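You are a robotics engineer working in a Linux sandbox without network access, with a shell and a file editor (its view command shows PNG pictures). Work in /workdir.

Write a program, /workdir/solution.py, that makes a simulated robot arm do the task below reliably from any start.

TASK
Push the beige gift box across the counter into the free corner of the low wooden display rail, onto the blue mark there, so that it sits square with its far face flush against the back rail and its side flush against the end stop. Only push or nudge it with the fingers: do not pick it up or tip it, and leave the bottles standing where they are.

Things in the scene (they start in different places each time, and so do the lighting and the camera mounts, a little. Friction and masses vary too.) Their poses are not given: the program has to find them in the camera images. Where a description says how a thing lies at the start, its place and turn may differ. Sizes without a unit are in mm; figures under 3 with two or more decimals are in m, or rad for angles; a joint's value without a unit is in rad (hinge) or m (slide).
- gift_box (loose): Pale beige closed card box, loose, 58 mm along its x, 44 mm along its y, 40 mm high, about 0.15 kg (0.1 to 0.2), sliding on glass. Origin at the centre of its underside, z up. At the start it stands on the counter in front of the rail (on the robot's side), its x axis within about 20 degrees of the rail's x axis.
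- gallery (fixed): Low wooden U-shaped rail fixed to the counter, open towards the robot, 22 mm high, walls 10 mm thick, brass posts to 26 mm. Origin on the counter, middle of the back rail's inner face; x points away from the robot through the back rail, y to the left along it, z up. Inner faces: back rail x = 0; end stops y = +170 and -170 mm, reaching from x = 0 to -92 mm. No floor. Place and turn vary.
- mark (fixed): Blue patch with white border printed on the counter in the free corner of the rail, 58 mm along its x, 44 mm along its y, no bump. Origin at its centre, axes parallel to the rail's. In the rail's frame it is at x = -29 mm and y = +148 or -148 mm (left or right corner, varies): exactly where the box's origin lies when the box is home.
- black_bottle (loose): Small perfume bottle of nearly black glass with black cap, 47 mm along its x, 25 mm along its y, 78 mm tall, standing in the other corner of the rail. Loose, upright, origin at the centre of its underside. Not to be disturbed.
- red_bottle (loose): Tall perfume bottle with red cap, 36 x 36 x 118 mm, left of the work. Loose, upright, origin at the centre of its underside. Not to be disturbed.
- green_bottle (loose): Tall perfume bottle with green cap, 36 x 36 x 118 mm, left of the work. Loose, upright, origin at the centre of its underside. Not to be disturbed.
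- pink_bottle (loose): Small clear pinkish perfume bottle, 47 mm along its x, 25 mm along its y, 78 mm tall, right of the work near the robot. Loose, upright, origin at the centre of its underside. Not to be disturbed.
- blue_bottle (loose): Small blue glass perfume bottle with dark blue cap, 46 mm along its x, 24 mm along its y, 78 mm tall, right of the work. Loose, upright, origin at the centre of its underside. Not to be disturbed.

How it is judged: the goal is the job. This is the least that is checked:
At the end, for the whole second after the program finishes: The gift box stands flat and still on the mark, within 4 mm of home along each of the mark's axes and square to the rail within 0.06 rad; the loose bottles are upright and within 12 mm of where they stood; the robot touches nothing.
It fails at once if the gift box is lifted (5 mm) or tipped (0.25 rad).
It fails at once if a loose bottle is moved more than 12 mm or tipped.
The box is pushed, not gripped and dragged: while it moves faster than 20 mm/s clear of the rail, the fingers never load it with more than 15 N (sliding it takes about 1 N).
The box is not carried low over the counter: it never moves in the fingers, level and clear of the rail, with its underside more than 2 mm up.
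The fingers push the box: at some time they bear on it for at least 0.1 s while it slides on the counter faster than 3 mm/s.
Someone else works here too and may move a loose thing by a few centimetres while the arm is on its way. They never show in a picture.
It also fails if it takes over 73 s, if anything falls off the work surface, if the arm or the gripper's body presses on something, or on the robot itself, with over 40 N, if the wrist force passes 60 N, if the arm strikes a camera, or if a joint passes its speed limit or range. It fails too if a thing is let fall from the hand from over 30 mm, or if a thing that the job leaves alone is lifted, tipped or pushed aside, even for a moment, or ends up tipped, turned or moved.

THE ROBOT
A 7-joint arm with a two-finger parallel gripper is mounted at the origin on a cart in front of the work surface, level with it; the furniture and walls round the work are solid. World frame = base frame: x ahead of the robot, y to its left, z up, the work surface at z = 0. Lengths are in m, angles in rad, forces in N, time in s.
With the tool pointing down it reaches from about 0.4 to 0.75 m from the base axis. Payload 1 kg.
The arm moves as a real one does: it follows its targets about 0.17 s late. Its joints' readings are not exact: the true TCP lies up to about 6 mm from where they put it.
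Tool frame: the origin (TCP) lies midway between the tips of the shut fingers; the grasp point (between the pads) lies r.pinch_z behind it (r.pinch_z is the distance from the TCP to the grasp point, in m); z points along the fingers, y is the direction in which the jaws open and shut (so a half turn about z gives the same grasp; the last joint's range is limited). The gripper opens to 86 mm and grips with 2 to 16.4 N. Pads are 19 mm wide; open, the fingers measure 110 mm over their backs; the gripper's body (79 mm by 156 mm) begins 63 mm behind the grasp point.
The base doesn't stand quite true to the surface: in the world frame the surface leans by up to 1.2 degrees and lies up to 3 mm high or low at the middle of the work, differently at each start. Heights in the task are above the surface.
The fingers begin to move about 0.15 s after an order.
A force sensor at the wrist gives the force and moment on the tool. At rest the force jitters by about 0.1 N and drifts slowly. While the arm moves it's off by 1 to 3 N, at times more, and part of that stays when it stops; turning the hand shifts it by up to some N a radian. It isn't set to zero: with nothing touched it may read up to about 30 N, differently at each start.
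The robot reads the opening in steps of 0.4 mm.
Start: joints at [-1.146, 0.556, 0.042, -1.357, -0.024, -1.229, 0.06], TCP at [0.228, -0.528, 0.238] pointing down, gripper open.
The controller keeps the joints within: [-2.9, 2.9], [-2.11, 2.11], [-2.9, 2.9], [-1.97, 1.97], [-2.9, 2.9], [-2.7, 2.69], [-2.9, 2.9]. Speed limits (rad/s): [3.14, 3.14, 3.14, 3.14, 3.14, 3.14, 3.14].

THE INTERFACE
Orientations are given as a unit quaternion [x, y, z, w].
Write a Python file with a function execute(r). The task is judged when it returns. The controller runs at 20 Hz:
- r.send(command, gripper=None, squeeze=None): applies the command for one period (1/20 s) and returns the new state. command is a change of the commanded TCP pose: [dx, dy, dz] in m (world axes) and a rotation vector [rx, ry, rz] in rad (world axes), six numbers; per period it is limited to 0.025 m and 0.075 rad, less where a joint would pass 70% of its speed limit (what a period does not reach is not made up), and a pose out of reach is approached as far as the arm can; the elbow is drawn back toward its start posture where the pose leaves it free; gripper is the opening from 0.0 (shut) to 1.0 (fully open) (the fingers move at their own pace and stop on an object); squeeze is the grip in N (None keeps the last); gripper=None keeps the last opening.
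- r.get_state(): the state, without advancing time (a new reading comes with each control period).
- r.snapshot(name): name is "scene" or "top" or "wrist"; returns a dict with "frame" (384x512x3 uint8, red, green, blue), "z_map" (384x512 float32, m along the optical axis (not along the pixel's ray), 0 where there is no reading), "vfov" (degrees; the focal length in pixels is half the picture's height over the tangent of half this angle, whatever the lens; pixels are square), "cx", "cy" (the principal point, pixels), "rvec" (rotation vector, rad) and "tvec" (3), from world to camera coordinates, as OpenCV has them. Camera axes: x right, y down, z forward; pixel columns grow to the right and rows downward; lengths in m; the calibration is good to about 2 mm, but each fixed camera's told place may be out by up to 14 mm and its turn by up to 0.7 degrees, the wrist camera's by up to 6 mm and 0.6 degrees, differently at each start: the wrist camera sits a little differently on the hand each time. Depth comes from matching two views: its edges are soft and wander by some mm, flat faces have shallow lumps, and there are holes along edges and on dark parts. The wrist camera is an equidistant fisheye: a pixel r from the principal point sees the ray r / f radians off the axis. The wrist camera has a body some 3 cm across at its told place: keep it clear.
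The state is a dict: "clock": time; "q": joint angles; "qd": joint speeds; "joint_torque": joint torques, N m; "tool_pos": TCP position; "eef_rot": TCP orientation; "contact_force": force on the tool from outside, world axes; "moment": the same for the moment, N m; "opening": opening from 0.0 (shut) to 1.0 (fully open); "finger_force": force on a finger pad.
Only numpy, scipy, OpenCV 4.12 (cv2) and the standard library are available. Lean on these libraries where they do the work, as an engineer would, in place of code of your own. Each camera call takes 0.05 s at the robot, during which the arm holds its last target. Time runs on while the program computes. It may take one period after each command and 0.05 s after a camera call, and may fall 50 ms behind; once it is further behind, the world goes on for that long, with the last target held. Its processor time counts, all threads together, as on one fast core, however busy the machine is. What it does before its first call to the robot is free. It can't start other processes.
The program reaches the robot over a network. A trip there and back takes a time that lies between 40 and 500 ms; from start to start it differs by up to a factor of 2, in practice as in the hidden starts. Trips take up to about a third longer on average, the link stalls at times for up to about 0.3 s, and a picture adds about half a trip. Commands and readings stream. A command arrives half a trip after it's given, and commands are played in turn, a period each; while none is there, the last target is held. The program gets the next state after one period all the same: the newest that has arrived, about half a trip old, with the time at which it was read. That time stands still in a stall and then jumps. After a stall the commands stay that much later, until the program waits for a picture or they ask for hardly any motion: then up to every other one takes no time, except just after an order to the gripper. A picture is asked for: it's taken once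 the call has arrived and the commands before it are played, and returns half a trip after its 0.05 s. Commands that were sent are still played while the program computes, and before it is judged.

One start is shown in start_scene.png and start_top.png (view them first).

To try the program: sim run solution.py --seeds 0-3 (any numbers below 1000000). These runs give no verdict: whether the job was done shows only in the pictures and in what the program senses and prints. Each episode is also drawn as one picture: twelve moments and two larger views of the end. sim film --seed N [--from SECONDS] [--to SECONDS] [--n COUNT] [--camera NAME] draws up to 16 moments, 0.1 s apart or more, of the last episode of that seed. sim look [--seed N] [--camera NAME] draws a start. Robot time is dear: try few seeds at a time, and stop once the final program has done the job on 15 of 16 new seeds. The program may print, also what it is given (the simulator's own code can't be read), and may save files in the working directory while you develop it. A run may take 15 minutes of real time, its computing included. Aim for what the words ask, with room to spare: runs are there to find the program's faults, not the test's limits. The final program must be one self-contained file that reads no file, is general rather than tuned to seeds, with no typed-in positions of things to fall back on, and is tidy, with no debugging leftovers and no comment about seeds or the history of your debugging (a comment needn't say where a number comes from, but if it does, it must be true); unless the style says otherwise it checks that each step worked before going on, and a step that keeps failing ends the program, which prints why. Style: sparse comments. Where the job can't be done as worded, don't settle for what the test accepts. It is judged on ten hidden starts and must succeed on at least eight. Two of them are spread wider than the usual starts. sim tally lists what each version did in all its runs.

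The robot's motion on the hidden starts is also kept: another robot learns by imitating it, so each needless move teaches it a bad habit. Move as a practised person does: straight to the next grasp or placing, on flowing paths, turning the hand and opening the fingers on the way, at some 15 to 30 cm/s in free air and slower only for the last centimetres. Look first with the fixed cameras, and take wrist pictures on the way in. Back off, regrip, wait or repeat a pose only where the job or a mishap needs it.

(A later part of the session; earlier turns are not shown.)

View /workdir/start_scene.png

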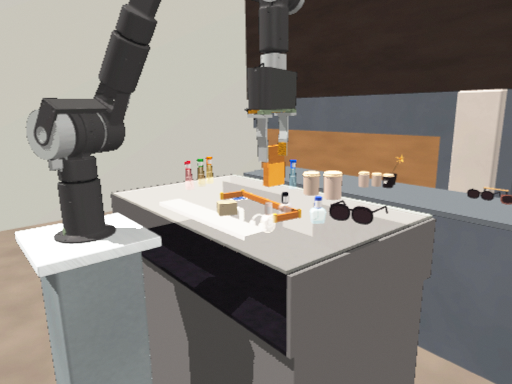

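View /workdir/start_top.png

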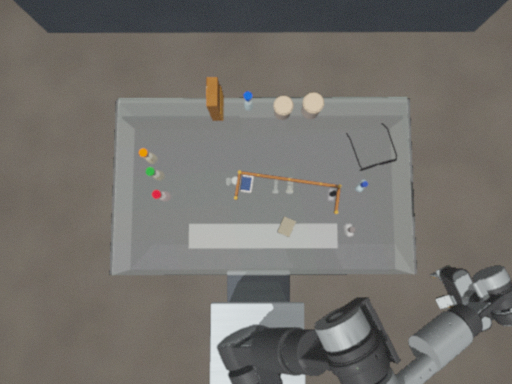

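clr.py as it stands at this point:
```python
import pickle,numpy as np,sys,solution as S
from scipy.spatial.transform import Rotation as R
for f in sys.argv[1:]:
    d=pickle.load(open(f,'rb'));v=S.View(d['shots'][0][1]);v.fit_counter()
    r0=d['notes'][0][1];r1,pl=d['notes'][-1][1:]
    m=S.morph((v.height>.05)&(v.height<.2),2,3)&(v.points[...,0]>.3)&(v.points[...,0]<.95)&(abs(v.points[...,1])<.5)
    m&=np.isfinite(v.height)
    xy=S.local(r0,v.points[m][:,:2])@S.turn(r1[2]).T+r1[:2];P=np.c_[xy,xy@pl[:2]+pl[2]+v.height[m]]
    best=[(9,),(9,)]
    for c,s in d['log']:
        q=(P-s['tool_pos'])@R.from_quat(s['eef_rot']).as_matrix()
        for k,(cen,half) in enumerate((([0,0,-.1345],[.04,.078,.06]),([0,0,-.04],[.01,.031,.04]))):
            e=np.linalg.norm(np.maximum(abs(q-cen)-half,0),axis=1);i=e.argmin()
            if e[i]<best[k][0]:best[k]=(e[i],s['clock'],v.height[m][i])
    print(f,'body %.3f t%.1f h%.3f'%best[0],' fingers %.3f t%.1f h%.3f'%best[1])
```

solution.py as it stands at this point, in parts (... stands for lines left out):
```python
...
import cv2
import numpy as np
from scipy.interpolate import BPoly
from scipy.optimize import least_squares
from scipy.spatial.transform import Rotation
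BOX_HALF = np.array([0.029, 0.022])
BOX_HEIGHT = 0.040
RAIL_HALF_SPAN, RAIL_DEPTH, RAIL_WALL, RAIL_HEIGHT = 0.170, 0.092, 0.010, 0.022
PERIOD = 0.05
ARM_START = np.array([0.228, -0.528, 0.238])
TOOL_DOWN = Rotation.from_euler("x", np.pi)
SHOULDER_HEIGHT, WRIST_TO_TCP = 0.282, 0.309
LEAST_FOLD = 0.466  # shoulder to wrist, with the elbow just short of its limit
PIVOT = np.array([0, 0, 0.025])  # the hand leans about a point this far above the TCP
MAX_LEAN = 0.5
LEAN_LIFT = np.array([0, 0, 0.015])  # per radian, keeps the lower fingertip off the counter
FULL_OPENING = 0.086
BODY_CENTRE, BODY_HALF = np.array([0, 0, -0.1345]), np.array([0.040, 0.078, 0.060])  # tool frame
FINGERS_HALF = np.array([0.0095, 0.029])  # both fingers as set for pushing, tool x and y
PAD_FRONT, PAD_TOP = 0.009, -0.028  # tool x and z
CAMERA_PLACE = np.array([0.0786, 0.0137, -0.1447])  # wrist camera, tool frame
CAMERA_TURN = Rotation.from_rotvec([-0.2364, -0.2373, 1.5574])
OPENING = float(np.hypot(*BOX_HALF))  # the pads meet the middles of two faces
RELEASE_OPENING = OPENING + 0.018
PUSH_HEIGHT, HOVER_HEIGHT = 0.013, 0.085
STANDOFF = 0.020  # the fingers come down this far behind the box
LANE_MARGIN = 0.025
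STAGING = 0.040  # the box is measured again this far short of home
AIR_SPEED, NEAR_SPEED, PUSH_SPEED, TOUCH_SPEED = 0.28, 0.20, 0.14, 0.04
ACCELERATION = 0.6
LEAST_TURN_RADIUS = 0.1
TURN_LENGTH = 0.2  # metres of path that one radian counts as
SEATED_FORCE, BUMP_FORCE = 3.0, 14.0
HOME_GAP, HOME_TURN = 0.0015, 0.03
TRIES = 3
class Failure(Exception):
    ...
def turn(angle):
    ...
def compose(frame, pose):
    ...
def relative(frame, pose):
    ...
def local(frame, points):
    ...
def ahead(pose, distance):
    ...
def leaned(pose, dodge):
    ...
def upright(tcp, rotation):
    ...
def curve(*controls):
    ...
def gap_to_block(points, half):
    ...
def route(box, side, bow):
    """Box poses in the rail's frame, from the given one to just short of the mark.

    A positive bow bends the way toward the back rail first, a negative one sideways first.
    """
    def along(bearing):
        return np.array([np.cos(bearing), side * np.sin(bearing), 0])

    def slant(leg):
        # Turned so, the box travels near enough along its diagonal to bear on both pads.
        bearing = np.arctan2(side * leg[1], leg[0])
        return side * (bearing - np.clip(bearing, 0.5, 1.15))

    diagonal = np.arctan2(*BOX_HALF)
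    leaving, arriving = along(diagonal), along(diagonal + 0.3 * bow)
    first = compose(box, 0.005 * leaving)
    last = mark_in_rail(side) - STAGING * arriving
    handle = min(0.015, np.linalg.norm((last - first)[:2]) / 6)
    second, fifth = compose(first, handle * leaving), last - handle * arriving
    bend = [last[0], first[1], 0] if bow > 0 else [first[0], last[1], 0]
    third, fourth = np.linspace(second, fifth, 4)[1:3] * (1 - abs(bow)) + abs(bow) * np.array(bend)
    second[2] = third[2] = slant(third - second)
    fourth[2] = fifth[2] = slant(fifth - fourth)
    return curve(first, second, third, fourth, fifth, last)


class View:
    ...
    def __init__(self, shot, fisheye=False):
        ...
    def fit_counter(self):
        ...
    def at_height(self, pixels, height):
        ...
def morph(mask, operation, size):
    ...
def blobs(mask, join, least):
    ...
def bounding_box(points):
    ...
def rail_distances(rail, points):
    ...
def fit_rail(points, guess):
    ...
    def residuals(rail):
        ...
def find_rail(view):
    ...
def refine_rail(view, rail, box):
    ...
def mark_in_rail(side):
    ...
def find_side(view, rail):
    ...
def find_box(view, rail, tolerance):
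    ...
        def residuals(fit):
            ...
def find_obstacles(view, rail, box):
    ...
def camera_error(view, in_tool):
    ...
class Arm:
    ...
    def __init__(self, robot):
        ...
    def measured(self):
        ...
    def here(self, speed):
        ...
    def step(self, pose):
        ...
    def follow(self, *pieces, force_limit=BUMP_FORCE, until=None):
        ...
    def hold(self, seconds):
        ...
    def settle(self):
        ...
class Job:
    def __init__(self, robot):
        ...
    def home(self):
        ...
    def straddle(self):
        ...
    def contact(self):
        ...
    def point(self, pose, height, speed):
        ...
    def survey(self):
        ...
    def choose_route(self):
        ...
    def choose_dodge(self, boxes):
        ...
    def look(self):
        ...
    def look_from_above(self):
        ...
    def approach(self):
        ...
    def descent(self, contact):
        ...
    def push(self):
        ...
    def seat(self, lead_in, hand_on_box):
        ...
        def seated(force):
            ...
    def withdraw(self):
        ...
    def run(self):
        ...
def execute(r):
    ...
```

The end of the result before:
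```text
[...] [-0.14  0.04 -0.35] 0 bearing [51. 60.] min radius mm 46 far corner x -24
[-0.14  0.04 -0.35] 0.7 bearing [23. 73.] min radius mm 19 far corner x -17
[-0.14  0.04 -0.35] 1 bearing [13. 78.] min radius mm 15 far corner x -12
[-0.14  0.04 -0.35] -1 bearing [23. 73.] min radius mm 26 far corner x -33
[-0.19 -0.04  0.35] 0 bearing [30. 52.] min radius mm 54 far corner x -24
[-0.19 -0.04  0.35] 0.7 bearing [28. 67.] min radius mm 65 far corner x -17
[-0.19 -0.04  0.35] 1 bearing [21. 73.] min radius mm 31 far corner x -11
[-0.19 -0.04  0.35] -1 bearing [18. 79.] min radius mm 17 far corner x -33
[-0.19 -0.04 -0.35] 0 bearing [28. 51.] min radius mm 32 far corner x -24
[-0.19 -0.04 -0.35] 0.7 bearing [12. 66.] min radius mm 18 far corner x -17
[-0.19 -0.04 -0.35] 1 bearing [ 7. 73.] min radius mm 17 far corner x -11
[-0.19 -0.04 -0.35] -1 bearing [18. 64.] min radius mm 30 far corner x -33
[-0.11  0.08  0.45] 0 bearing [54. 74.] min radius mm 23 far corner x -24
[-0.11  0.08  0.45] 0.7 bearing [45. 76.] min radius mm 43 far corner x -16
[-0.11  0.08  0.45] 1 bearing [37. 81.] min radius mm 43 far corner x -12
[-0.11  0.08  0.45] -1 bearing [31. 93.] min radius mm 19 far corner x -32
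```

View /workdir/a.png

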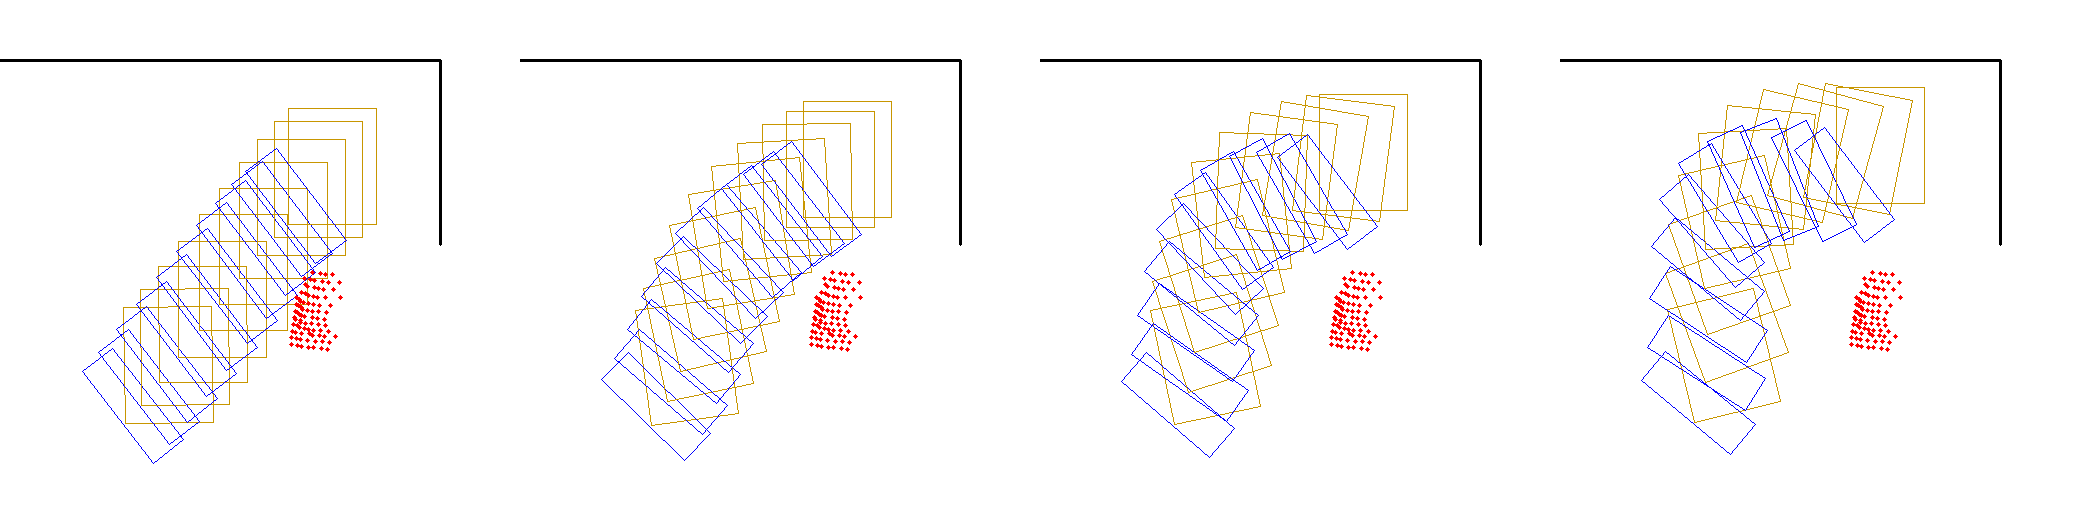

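```bash
cd /workdir; python3 - <<'E'
s=open('solution.py').read()
def rep(a,b):
    global s
    assert s.count(a)==1,a
    s=s.replace(a,b)
rep("handle = min(0.015, np.linalg.norm((last - first)[:2]) / 6)","handle = min(0.02, np.linalg.norm((last - first)[:2]) / 6)")
rep('''    second[2] = third[2] = slant(third - second)
    fourth[2] = fifth[2] = slant(fifth - fourth)
''','''    third[2], fourth[2] = slant(third - second), slant(fifth - fourth)
    second[2] += 0.4 * (third[2] - second[2])
    fifth[2] += 0.4 * (fourth[2] - fifth[2])
''')
open('solution.py','w').write(s)
E
OMP_NUM_THREADS=1 OPENBLAS_NUM_THREADS=1 python3 off2.py | tail -29; rm -f data/r*.pkl; cat solution.py dev_tail.py > dev.py; sim run dev.py --seeds 212,114; python3 clr.py data/r*.pkl
```

```text
[-161.29  -24.55    1.49]
0 [0. 0.]
0.35 [7.15 7.13]
0.7 [21.04 11.81]
1 [28.65 15.37]
[-0.16 -0.02  0.03] 0 bearing [36. 52.] min radius mm 1924 far corner x -24
[-0.16 -0.02  0.03] 0.7 bearing [21. 71.] min radius mm 93 far corner x -17
[-0.16 -0.02  0.03] 1 bearing [15. 78.] min radius mm 83 far corner x -14
[-0.16 -0.02  0.03] -1 bearing [14. 78.] min radius mm 81 far corner x -33
[-0.14  0.04  0.35] 0 bearing [54. 71.] min radius mm 137 far corner x -24
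[-0.14  0.04  0.35] 0.7 bearing [38. 77.] min radius mm 130 far corner x -17
[-0.14  0.04  0.35] 1 bearing [28. 81.] min radius mm 117 far corner x -14
[-0.14  0.04  0.35] -1 bearing [18. 94.] min radius mm 60 far corner x -33
[-0.14  0.04 -0.35] 0 bearing [50. 59.] min radius mm 145 far corner x -24
[-0.14  0.04 -0.35] 0.7 bearing [16. 76.] min radius mm 56 far corner x -17
[-0.14  0.04 -0.35] 1 bearing [ 4. 81.] min radius mm 46 far corner x -14
[-0.14  0.04 -0.35] -1 bearing [17. 74.] min radius mm 74 far corner x -33
[-0.19 -0.04  0.35] 0 bearing [31. 52.] min radius mm 185 far corner x -24
[-0.19 -0.04  0.35] 0.7 bearing [26. 68.] min radius mm 143 far corner x -17
[-0.19 -0.04  0.35] 1 bearing [19. 77.] min radius mm 91 far corner x -14
[-0.19 -0.04  0.35] -1 bearing [13. 87.] min radius mm 50 far corner x -33
[-0.19 -0.04 -0.35] 0 bearing [23. 51.] min radius mm 90 far corner x -24
[-0.19 -0.04 -0.35] 0.7 bearing [ 4. 67.] min radius mm 53 far corner x -17
[-0.19 -0.04 -0.35] 1 bearing [-1. 77.] min radius mm 51 far corner x -14
[-0.19 -0.04 -0.35] -1 bearing [13. 65.] min radius mm 88 far corner x -33
[-0.11  0.08  0.45] 0 bearing [54. 81.] min radius mm 68 far corner x -24
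[-0.11  0.08  0.45] 0.7 bearing [48. 79.] min radius mm 119 far corner x -17
[-0.11  0.08  0.45] 1 bearing [36. 85.] min radius mm 102 far corner x -14
[-0.11  0.08  0.45] -1 bearing [26. 99.] min radius mm 53 far corner x -33
seed 212: ran (11.18 s)
  peaks (forces smoothed over 0.04 s; joint_speed as a share of its limit): {'wrist_N': 8.82, 'joint_speed': 0.19}
  printed:
    dodge 0.0 top  box [ 394.8 -166.7    7.8] home [ 539.8 -274.9    6.3] side -1 rel [-132.3  123.5    1.5]
    t2.9 box [ 392.  -170.3    6.7] home [ 539.  -278.5    7.9] True rel [-130.7  127.4   -1.2] slip [-15.8   1.1   1.1]
    t6.6 box [ 516.7 -242.3    5.2] home [ 537.  -277.6    6.3] True rel [-16.3  37.3  -1. ] slip [-0.4  0.5 -0.1]
    t9.8 box [ 537.6 -277.5    6.3] home [ 537.7 -277.9    6.5] True rel [-0.1  0.5 -0.3] slip [-21.7   0.   -0.2]
    Box from home: -0.1 mm, 0.5 mm, -0.005 rad.
    Done
    cam [-5.5 -2.9 -2.6] q4min -1.937 ff 3.3
    data/r2280682.pkl
seed 114: ran (11.33 s)
  peaks (forces smoothed over 0.04 s; joint_speed as a share of its limit): {'wrist_N': 7.12, 'joint_speed': 0.28}
  printed:
    dodge 0.0 top  box [ 366.2 -193.5   15.6] home [502.7 -21.2   4.6] side 1 rel [-149.9 -160.8   11. ]
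    t3.3 box [ 381.5 -187.7   17.2] home [521.  -12.6   3.8] True rel [-150.8 -165.5   13.4] slip [-31.4  12.6  -2.7]
    t6.6 box [494.7 -54.1   5.6] home [521.3 -14.9   4.2] True rel [-29.4 -37.1   1.3] slip [-0.6  0.2 -1.7]
    t9.9 box [522.2 -13.3   4.2] home [522.7 -13.1   4.2] True rel [-0.5 -0.2  0. ] slip [-22.6   1.7  -1.7]
    Box from home: -0.5 mm, -0.2 mm, 0.000 rad.
    Done
    cam [-1.9  0.3  1.6] q4min -1.953 ff 2.8
    data/r1727228.pkl
seed 114 drawn, picture: /workdir/pics/film_43_114.png
seed 212 drawn, picture: /workdir/pics/film_43_212.png
2 run
data/r1727228.pkl body 0.015 t5.6 h0.076  fingers 0.062 t5.3 h0.070
data/r2280682.pkl body 0.007 t7.0 h0.081  fingers 0.023 t6.7 h0.060
```

```bash
cd /workdir; sim film --seed 212 --from 5.6 --to 10.4 --n 6 --camera wrist; cp $(ls -t pics/part_*212.png | head -1) a.png; sim run solution.py --seeds 300-307 | grep -v drawn
```

View /workdir/a.png

```text
picture: /workdir/pics/part_2_212.png
seed 300: ran (10.76 s)
  peaks (forces smoothed over 0.04 s; joint_speed as a share of its limit): {'wrist_N': 9.31, 'joint_speed': 0.18}
  printed:
    Box from home: 0.0 mm, 0.4 mm, -0.005 rad.
    Done: the box is home.
seed 301: ran (11.92 s)
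  peaks (forces smoothed over 0.04 s; joint_speed as a share of its limit): {'wrist_N': 10.47, 'joint_speed': 0.23}
  printed:
    Box from home: 0.2 mm, 0.2 mm, -0.005 rad.
    Done: the box is home.
seed 302: ran (10.66 s)
  peaks (forces smoothed over 0.04 s; joint_speed as a share of its limit): {'wrist_N': 6.98, 'joint_speed': 0.2}
  printed:
    Box from home: -0.8 mm, -0.3 mm, 0.000 rad.
    Done: the box is home.
seed 303: ran (11.31 s)
  peaks (forces smoothed over 0.04 s; joint_speed as a share of its limit): {'wrist_N': 8.2, 'joint_speed': 0.22}
  printed:
    Box from home: -0.2 mm, 0.5 mm, -0.001 rad.
    Done: the box is home.
seed 304: ran (11.68 s)
  peaks (forces smoothed over 0.04 s; joint_speed as a share of its limit): {'wrist_N': 7.69, 'joint_speed': 0.2}
  printed:
    Box from home: 0.1 mm, -0.7 mm, -0.004 rad.
    Done: the box is home.
seed 305: ran (11.6 s)
  peaks (forces smoothed over 0.04 s; joint_speed as a share of its limit): {'wrist_N': 8.47, 'joint_speed': 0.2}; upsets: ['red_bottle was moved 32 mm at 3.1 s']
  printed:
    Box from home: -0.1 mm, 0.0 mm, -0.004 rad.
    Done: the box is home.
seed 306: ran (11.61 s)
  peaks (forces smoothed over 0.04 s; joint_speed as a share of its limit): {'wrist_N': 8.94, 'joint_speed': 0.18}
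  printed:
    Box from home: -0.0 mm, -0.4 mm, -0.006 rad.
    Done: the box is home.
seed 307: ran (11.51 s)
  peaks (forces smoothed over 0.04 s; joint_speed as a share of its limit): {'wrist_N': 9.69, 'joint_speed': 0.22}
  printed:
    Box from home: -0.1 mm, -0.2 mm, -0.004 rad.
    Done: the box is home.
8 run
```

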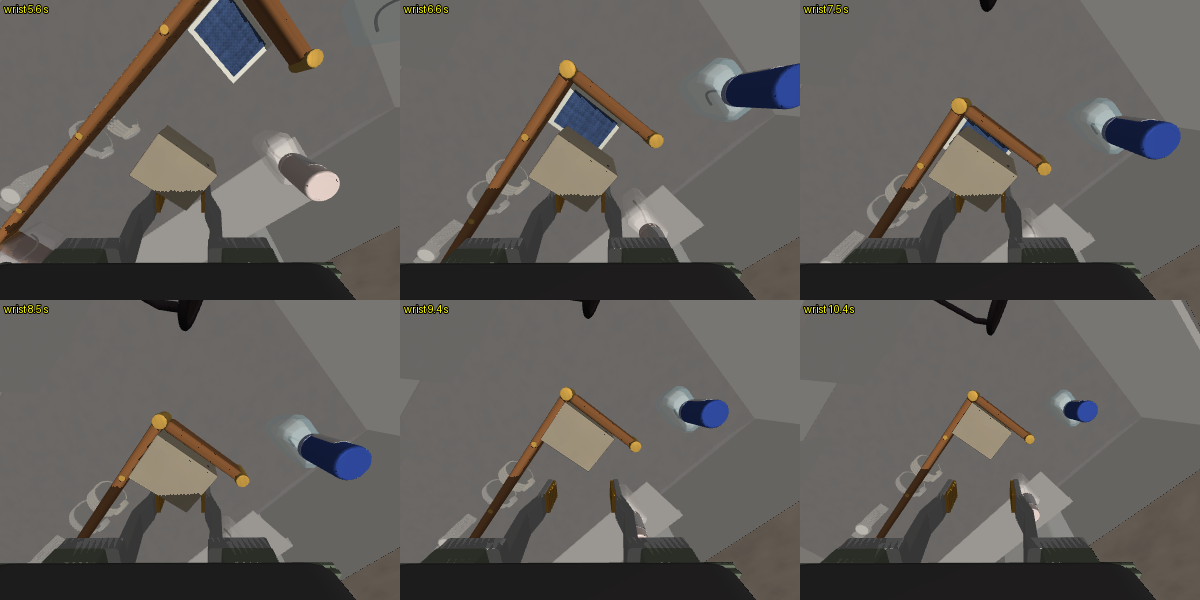

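```bash
cd /workdir; sim run solution.py --seeds 308-315 | grep -v drawn; sim film --seed 212 --from 0 --to 11 --n 2 --camera scene; cp $(ls -t pics/part_*212.png | head -1) b.png; python3 - <<'E'
import cv2,glob,numpy as np
ims=[]
for s in range(300,316):
    g=glob.glob(f'pics/film_*_{s}.png')
    if not g: continue
    im=cv2.imread(g[0]);t=np.hstack([cv2.resize(im[720:980,130:470],(280,214)),cv2.resize(im[775:1025,710:1100],(334,214))]);cv2.putText(t,str(s),(5,20),0,.7,(0,255,255),2);ims.append(t)
while len(ims)%3: ims.append(ims[0]*0)
cv2.imwrite('a.png',np.vstack([np.hstack(ims[i:i+3]) for i in range(0,len(ims),3)]))
E
sim tally; python3 -m pyflakes solution.py 2>&1 | head; awk 'length>100' solution.py
```

View /workdir/a.png

View /workdir/b.png

```text
seed 308: ran (10.82 s)
  peaks (forces smoothed over 0.04 s; joint_speed as a share of its limit): {'wrist_N': 6.48, 'joint_speed': 0.2}
  printed:
    Box from home: -0.5 mm, -0.1 mm, -0.000 rad.
    Done: the box is home.
seed 309: ran (11.39 s)
  peaks (forces smoothed over 0.04 s; joint_speed as a share of its limit): {'wrist_N': 7.53, 'joint_speed': 0.2}
  printed:
    Box from home: -0.1 mm, -1.0 mm, 0.000 rad.
    Done: the box is home.
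seed 310: ran (11.94 s)
  peaks (forces smoothed over 0.04 s; joint_speed as a share of its limit): {'wrist_N': 7.03, 'joint_speed': 0.2}
  printed:
    Box from home: -0.3 mm, 0.9 mm, 0.003 rad.
    Done: the box is home.
seed 311: ran (11.67 s)
  peaks (forces smoothed over 0.04 s; joint_speed as a share of its limit): {'wrist_N': 8.46, 'joint_speed': 0.15}
  printed:
    Box from home: -0.4 mm, -0.0 mm, 0.001 rad.
    Done: the box is home.
seed 312: ran (12.26 s)
  peaks (forces smoothed over 0.04 s; joint_speed as a share of its limit): {'wrist_N': 9.09, 'joint_speed': 0.26}
  printed:
    Box from home: -0.2 mm, 0.7 mm, -0.006 rad.
    Done: the box is home.
seed 313: ran (11.48 s)
  peaks (forces smoothed over 0.04 s; joint_speed as a share of its limit): {'wrist_N': 9.57, 'joint_speed': 0.2}; upsets: ['red_bottle was moved 16 mm at 3.2 s']
  printed:
    Box from home: -0.4 mm, 0.5 mm, -0.001 rad.
    Done: the box is home.
seed 314: ran (10.63 s)
  peaks (forces smoothed over 0.04 s; joint_speed as a share of its limit): {'wrist_N': 6.28, 'joint_speed': 0.14}
  printed:
    Box from home: -0.0 mm, -0.5 mm, -0.005 rad.
    Done: the box is home.
seed 315: ran (11.74 s)
  peaks (forces smoothed over 0.04 s; joint_speed as a share of its limit): {'wrist_N': 7.7, 'joint_speed': 0.22}
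  printed:
    Box from home: 0.1 mm, -0.5 mm, -0.001 rad.
    Done: the box is home.
8 run
picture: /workdir/pics/part_3_212.png
versions 1-1: 6 runs
version 2, ex.py: 1 runs, on seeds 0; peak wrist force 11 N, highest fall 0 mm
version 3, dev.py: 3 runs, on seeds 12,14,26; peak wrist force 9 N, highest fall 0 mm
version 4, dev.py: 5 runs, on seeds 10,18,20,23,28; peak wrist force 9 N, highest fall 0 mm
version 5, dev.py: 5 runs, on seeds 20,28,93,98,124; peak wrist force 10 N, highest fall 0 mm
version 6, t1.py: 1 runs, on seeds 114; peak wrist force 7 N, highest fall 0 mm
version 7, t2.py: 1 runs, on seeds 40; peak wrist force 1 N, highest fall 0 mm
version 8, t3.py: 1 runs, on seeds 41; peak wrist force 20 N, highest fall 0 mm
version 9, t2b.py: 1 runs, on seeds 40; peak wrist force 7 N, highest fall 0 mm
version 10, solution.py: 16 runs, on seeds 200-215; peak wrist force 10 N, highest fall 0 mm
version 11, grab2.py: 1 runs, on seeds 212; peak wrist force 0 N, highest fall 0 mm
version 12, dev.py: 2 runs, on seeds 114,212; peak wrist force 9 N, highest fall 0 mm
version 13, solution.py as it stands: 16 runs, on seeds 300-315; peak wrist force 10 N, highest fall 0 mm
```

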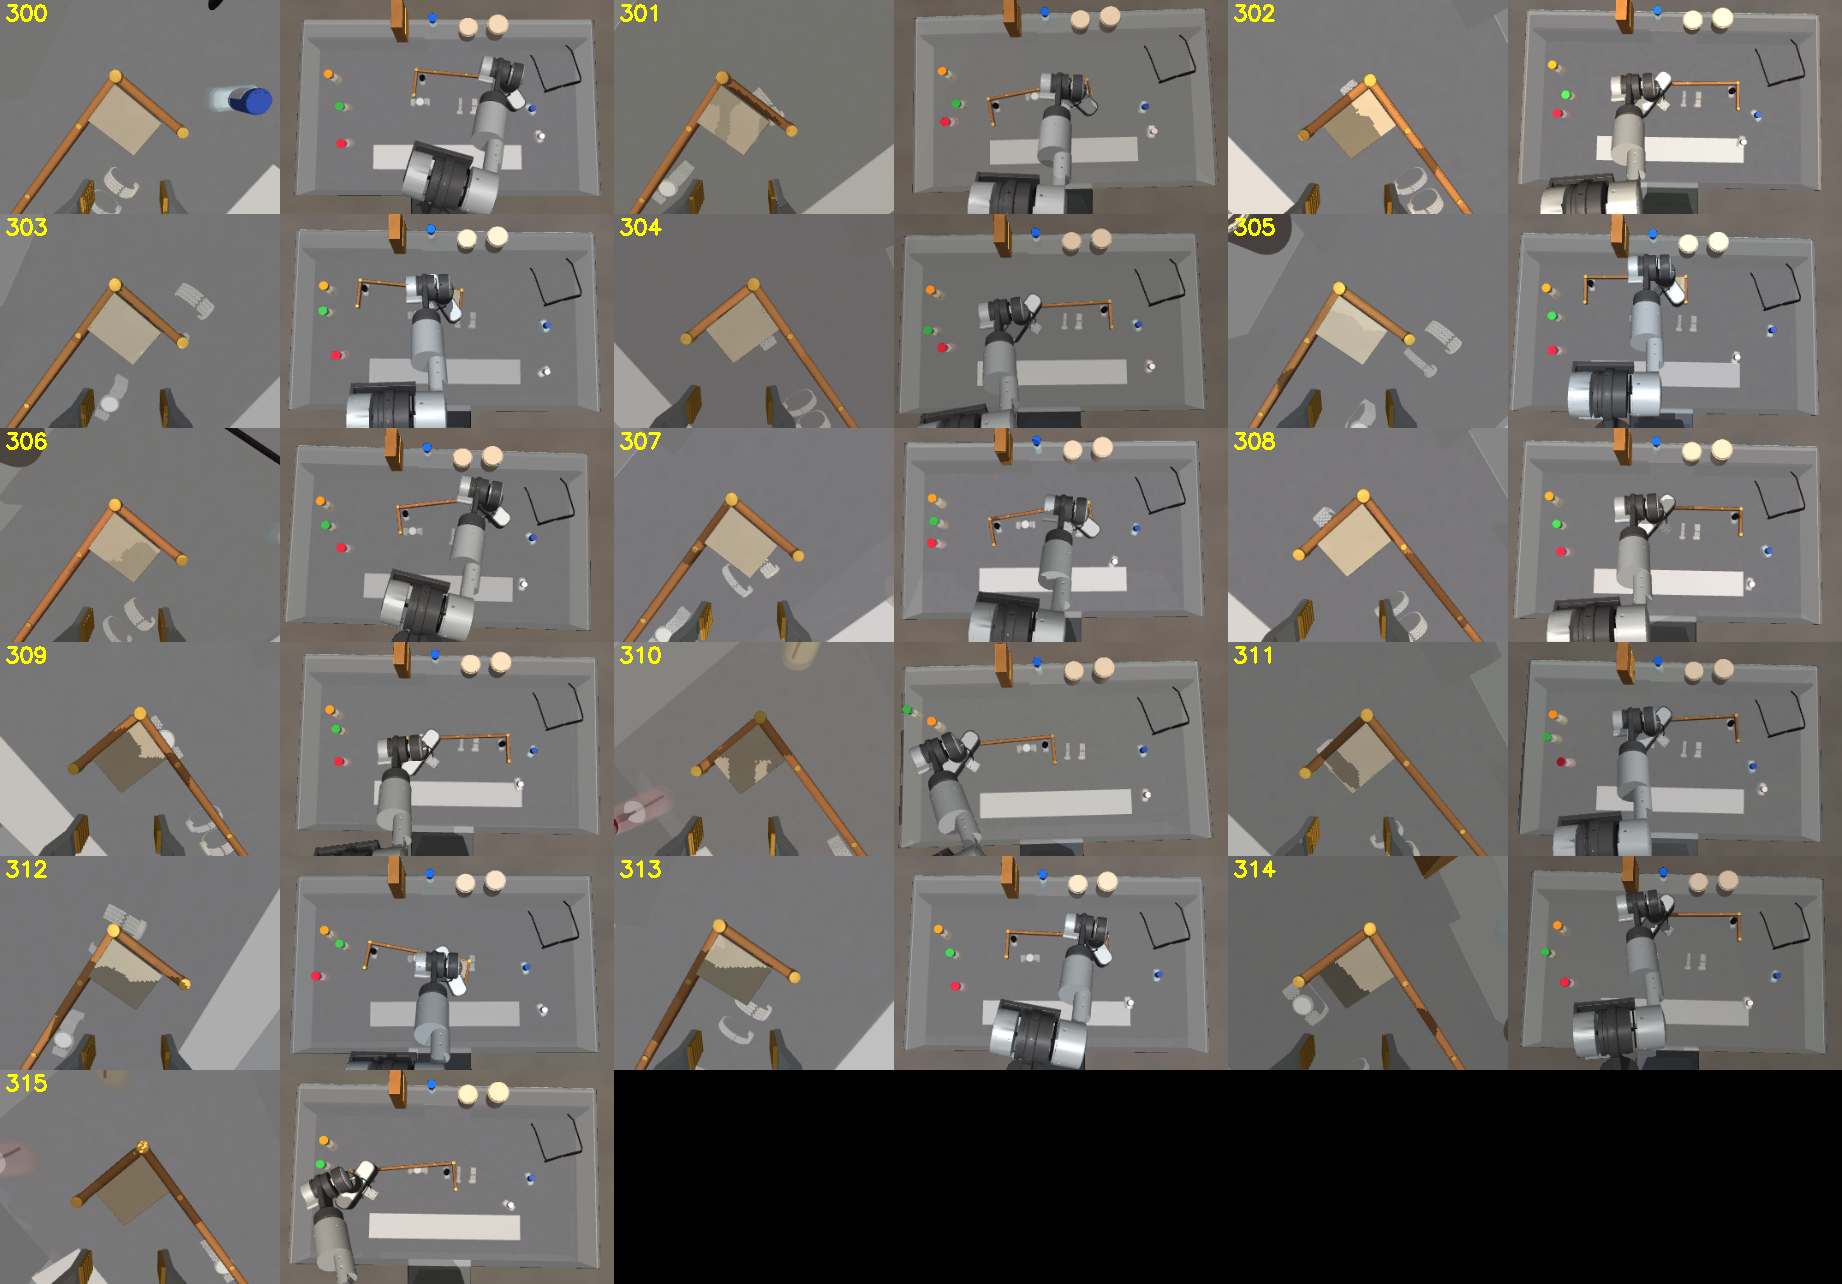

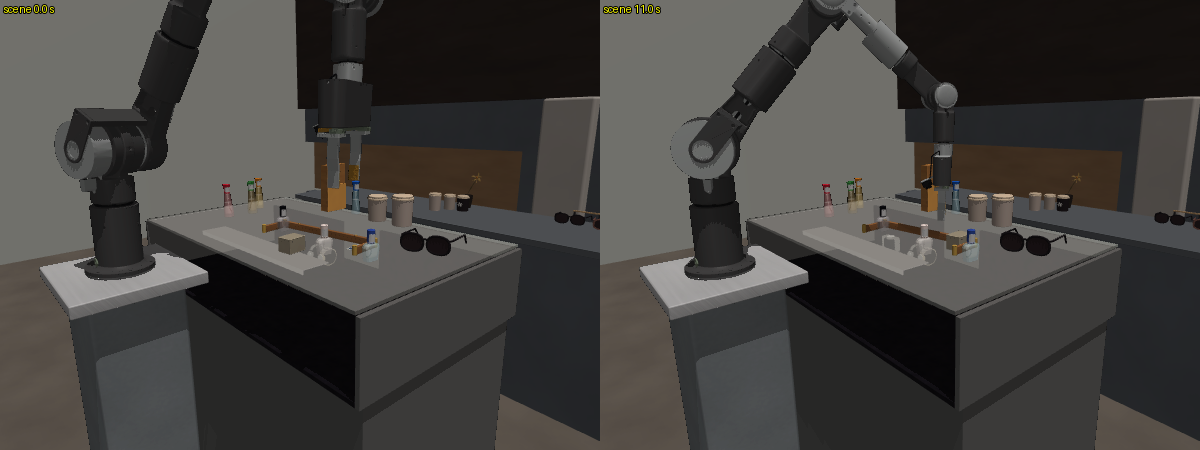

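```bash
cd /workdir; for s in 310 315; do sim film --seed $s --from 0 --to 11.6 --n 2 --camera scene; done; python3 - <<'E'
import cv2,glob,numpy as np
r=[]
for s in(310,315):
    im=cv2.imread(glob.glob(f'pics/part_*_{s}.png')[0]);r.append(np.hstack([cv2.resize(im[150:270,x+180:x+400],None,fx=4,fy=4,interpolation=cv2.INTER_CUBIC) for x in(0,600)]))
cv2.imwrite('a.png',np.vstack(r))
E
grep -n "#" solution.py; grep -n "open(\|pickle\|seed" solution.py
```

View /workdir/a.png

```text
picture: /workdir/pics/part_4_310.png
picture: /workdir/pics/part_5_315.png
21:LEAST_FOLD = 0.466  # shoulder to wrist, with the elbow just short of its limit
22:PIVOT = np.array([0, 0, 0.025])  # the hand leans about a point this far above the TCP
24:LEAN_LIFT = np.array([0, 0, 0.015])  # per radian, keeps the lower fingertip off the counter
26:BODY_CENTRE, BODY_HALF = np.array([0, 0, -0.1345]), np.array([0.040, 0.078, 0.060])  # tool frame
27:FINGERS_HALF = np.array([0.0095, 0.029])  # both fingers as set for pushing, tool x and y
28:PAD_FRONT, PAD_TOP = 0.009, -0.028  # tool x and z
29:CAMERA_PLACE = np.array([0.0786, 0.0137, -0.1447])  # wrist camera, tool frame
32:OPENING = float(np.hypot(*BOX_HALF))  # the pads meet the middles of two faces
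35:STANDOFF = 0.020  # the fingers come down this far behind the box
37:STAGING = 0.040  # the box is measured again this far short of home
41:TURN_LENGTH = 0.2  # metres of path that one radian counts as
111:        # Turned so, the box travels near enough along its diagonal to bear on both pads.
202:        # The weak pull to the guess holds any direction that the picture leaves open.
230:    # Next to the box the crest may be half hidden, which would shift the fit.
459:            # So small an offset is taken for the top camera's error, which the rail shares.
473:                # The camera sees least ahead of the fingers, so go forward as well as up.
```

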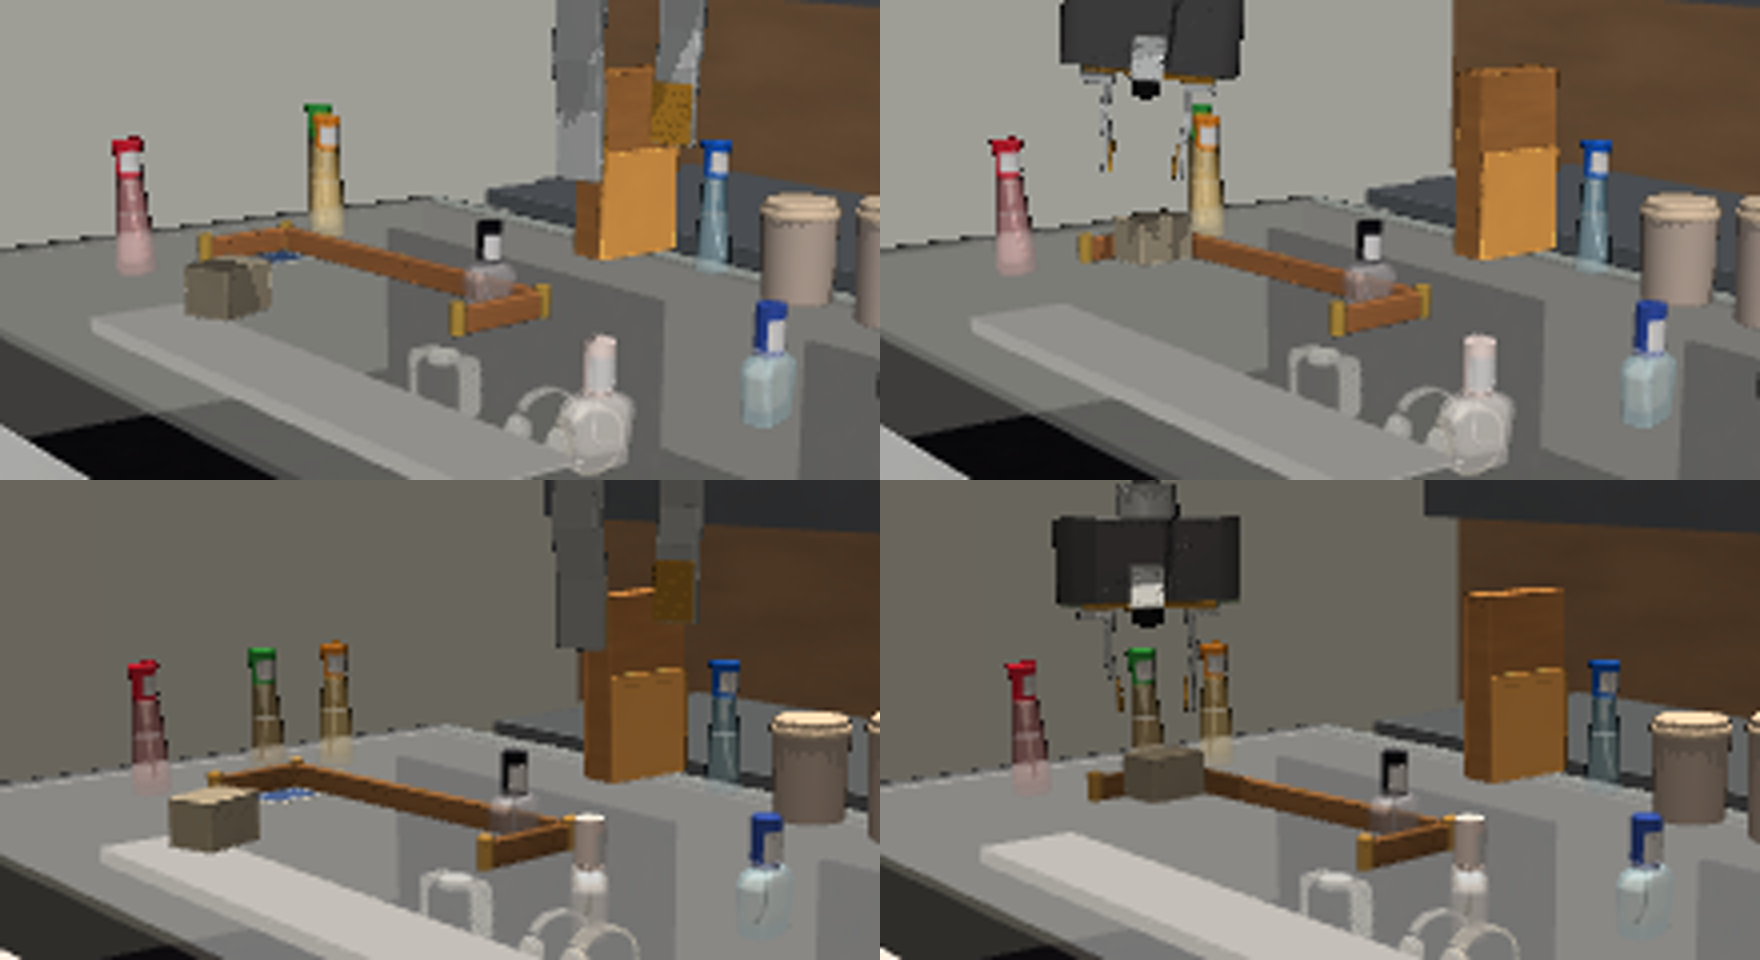

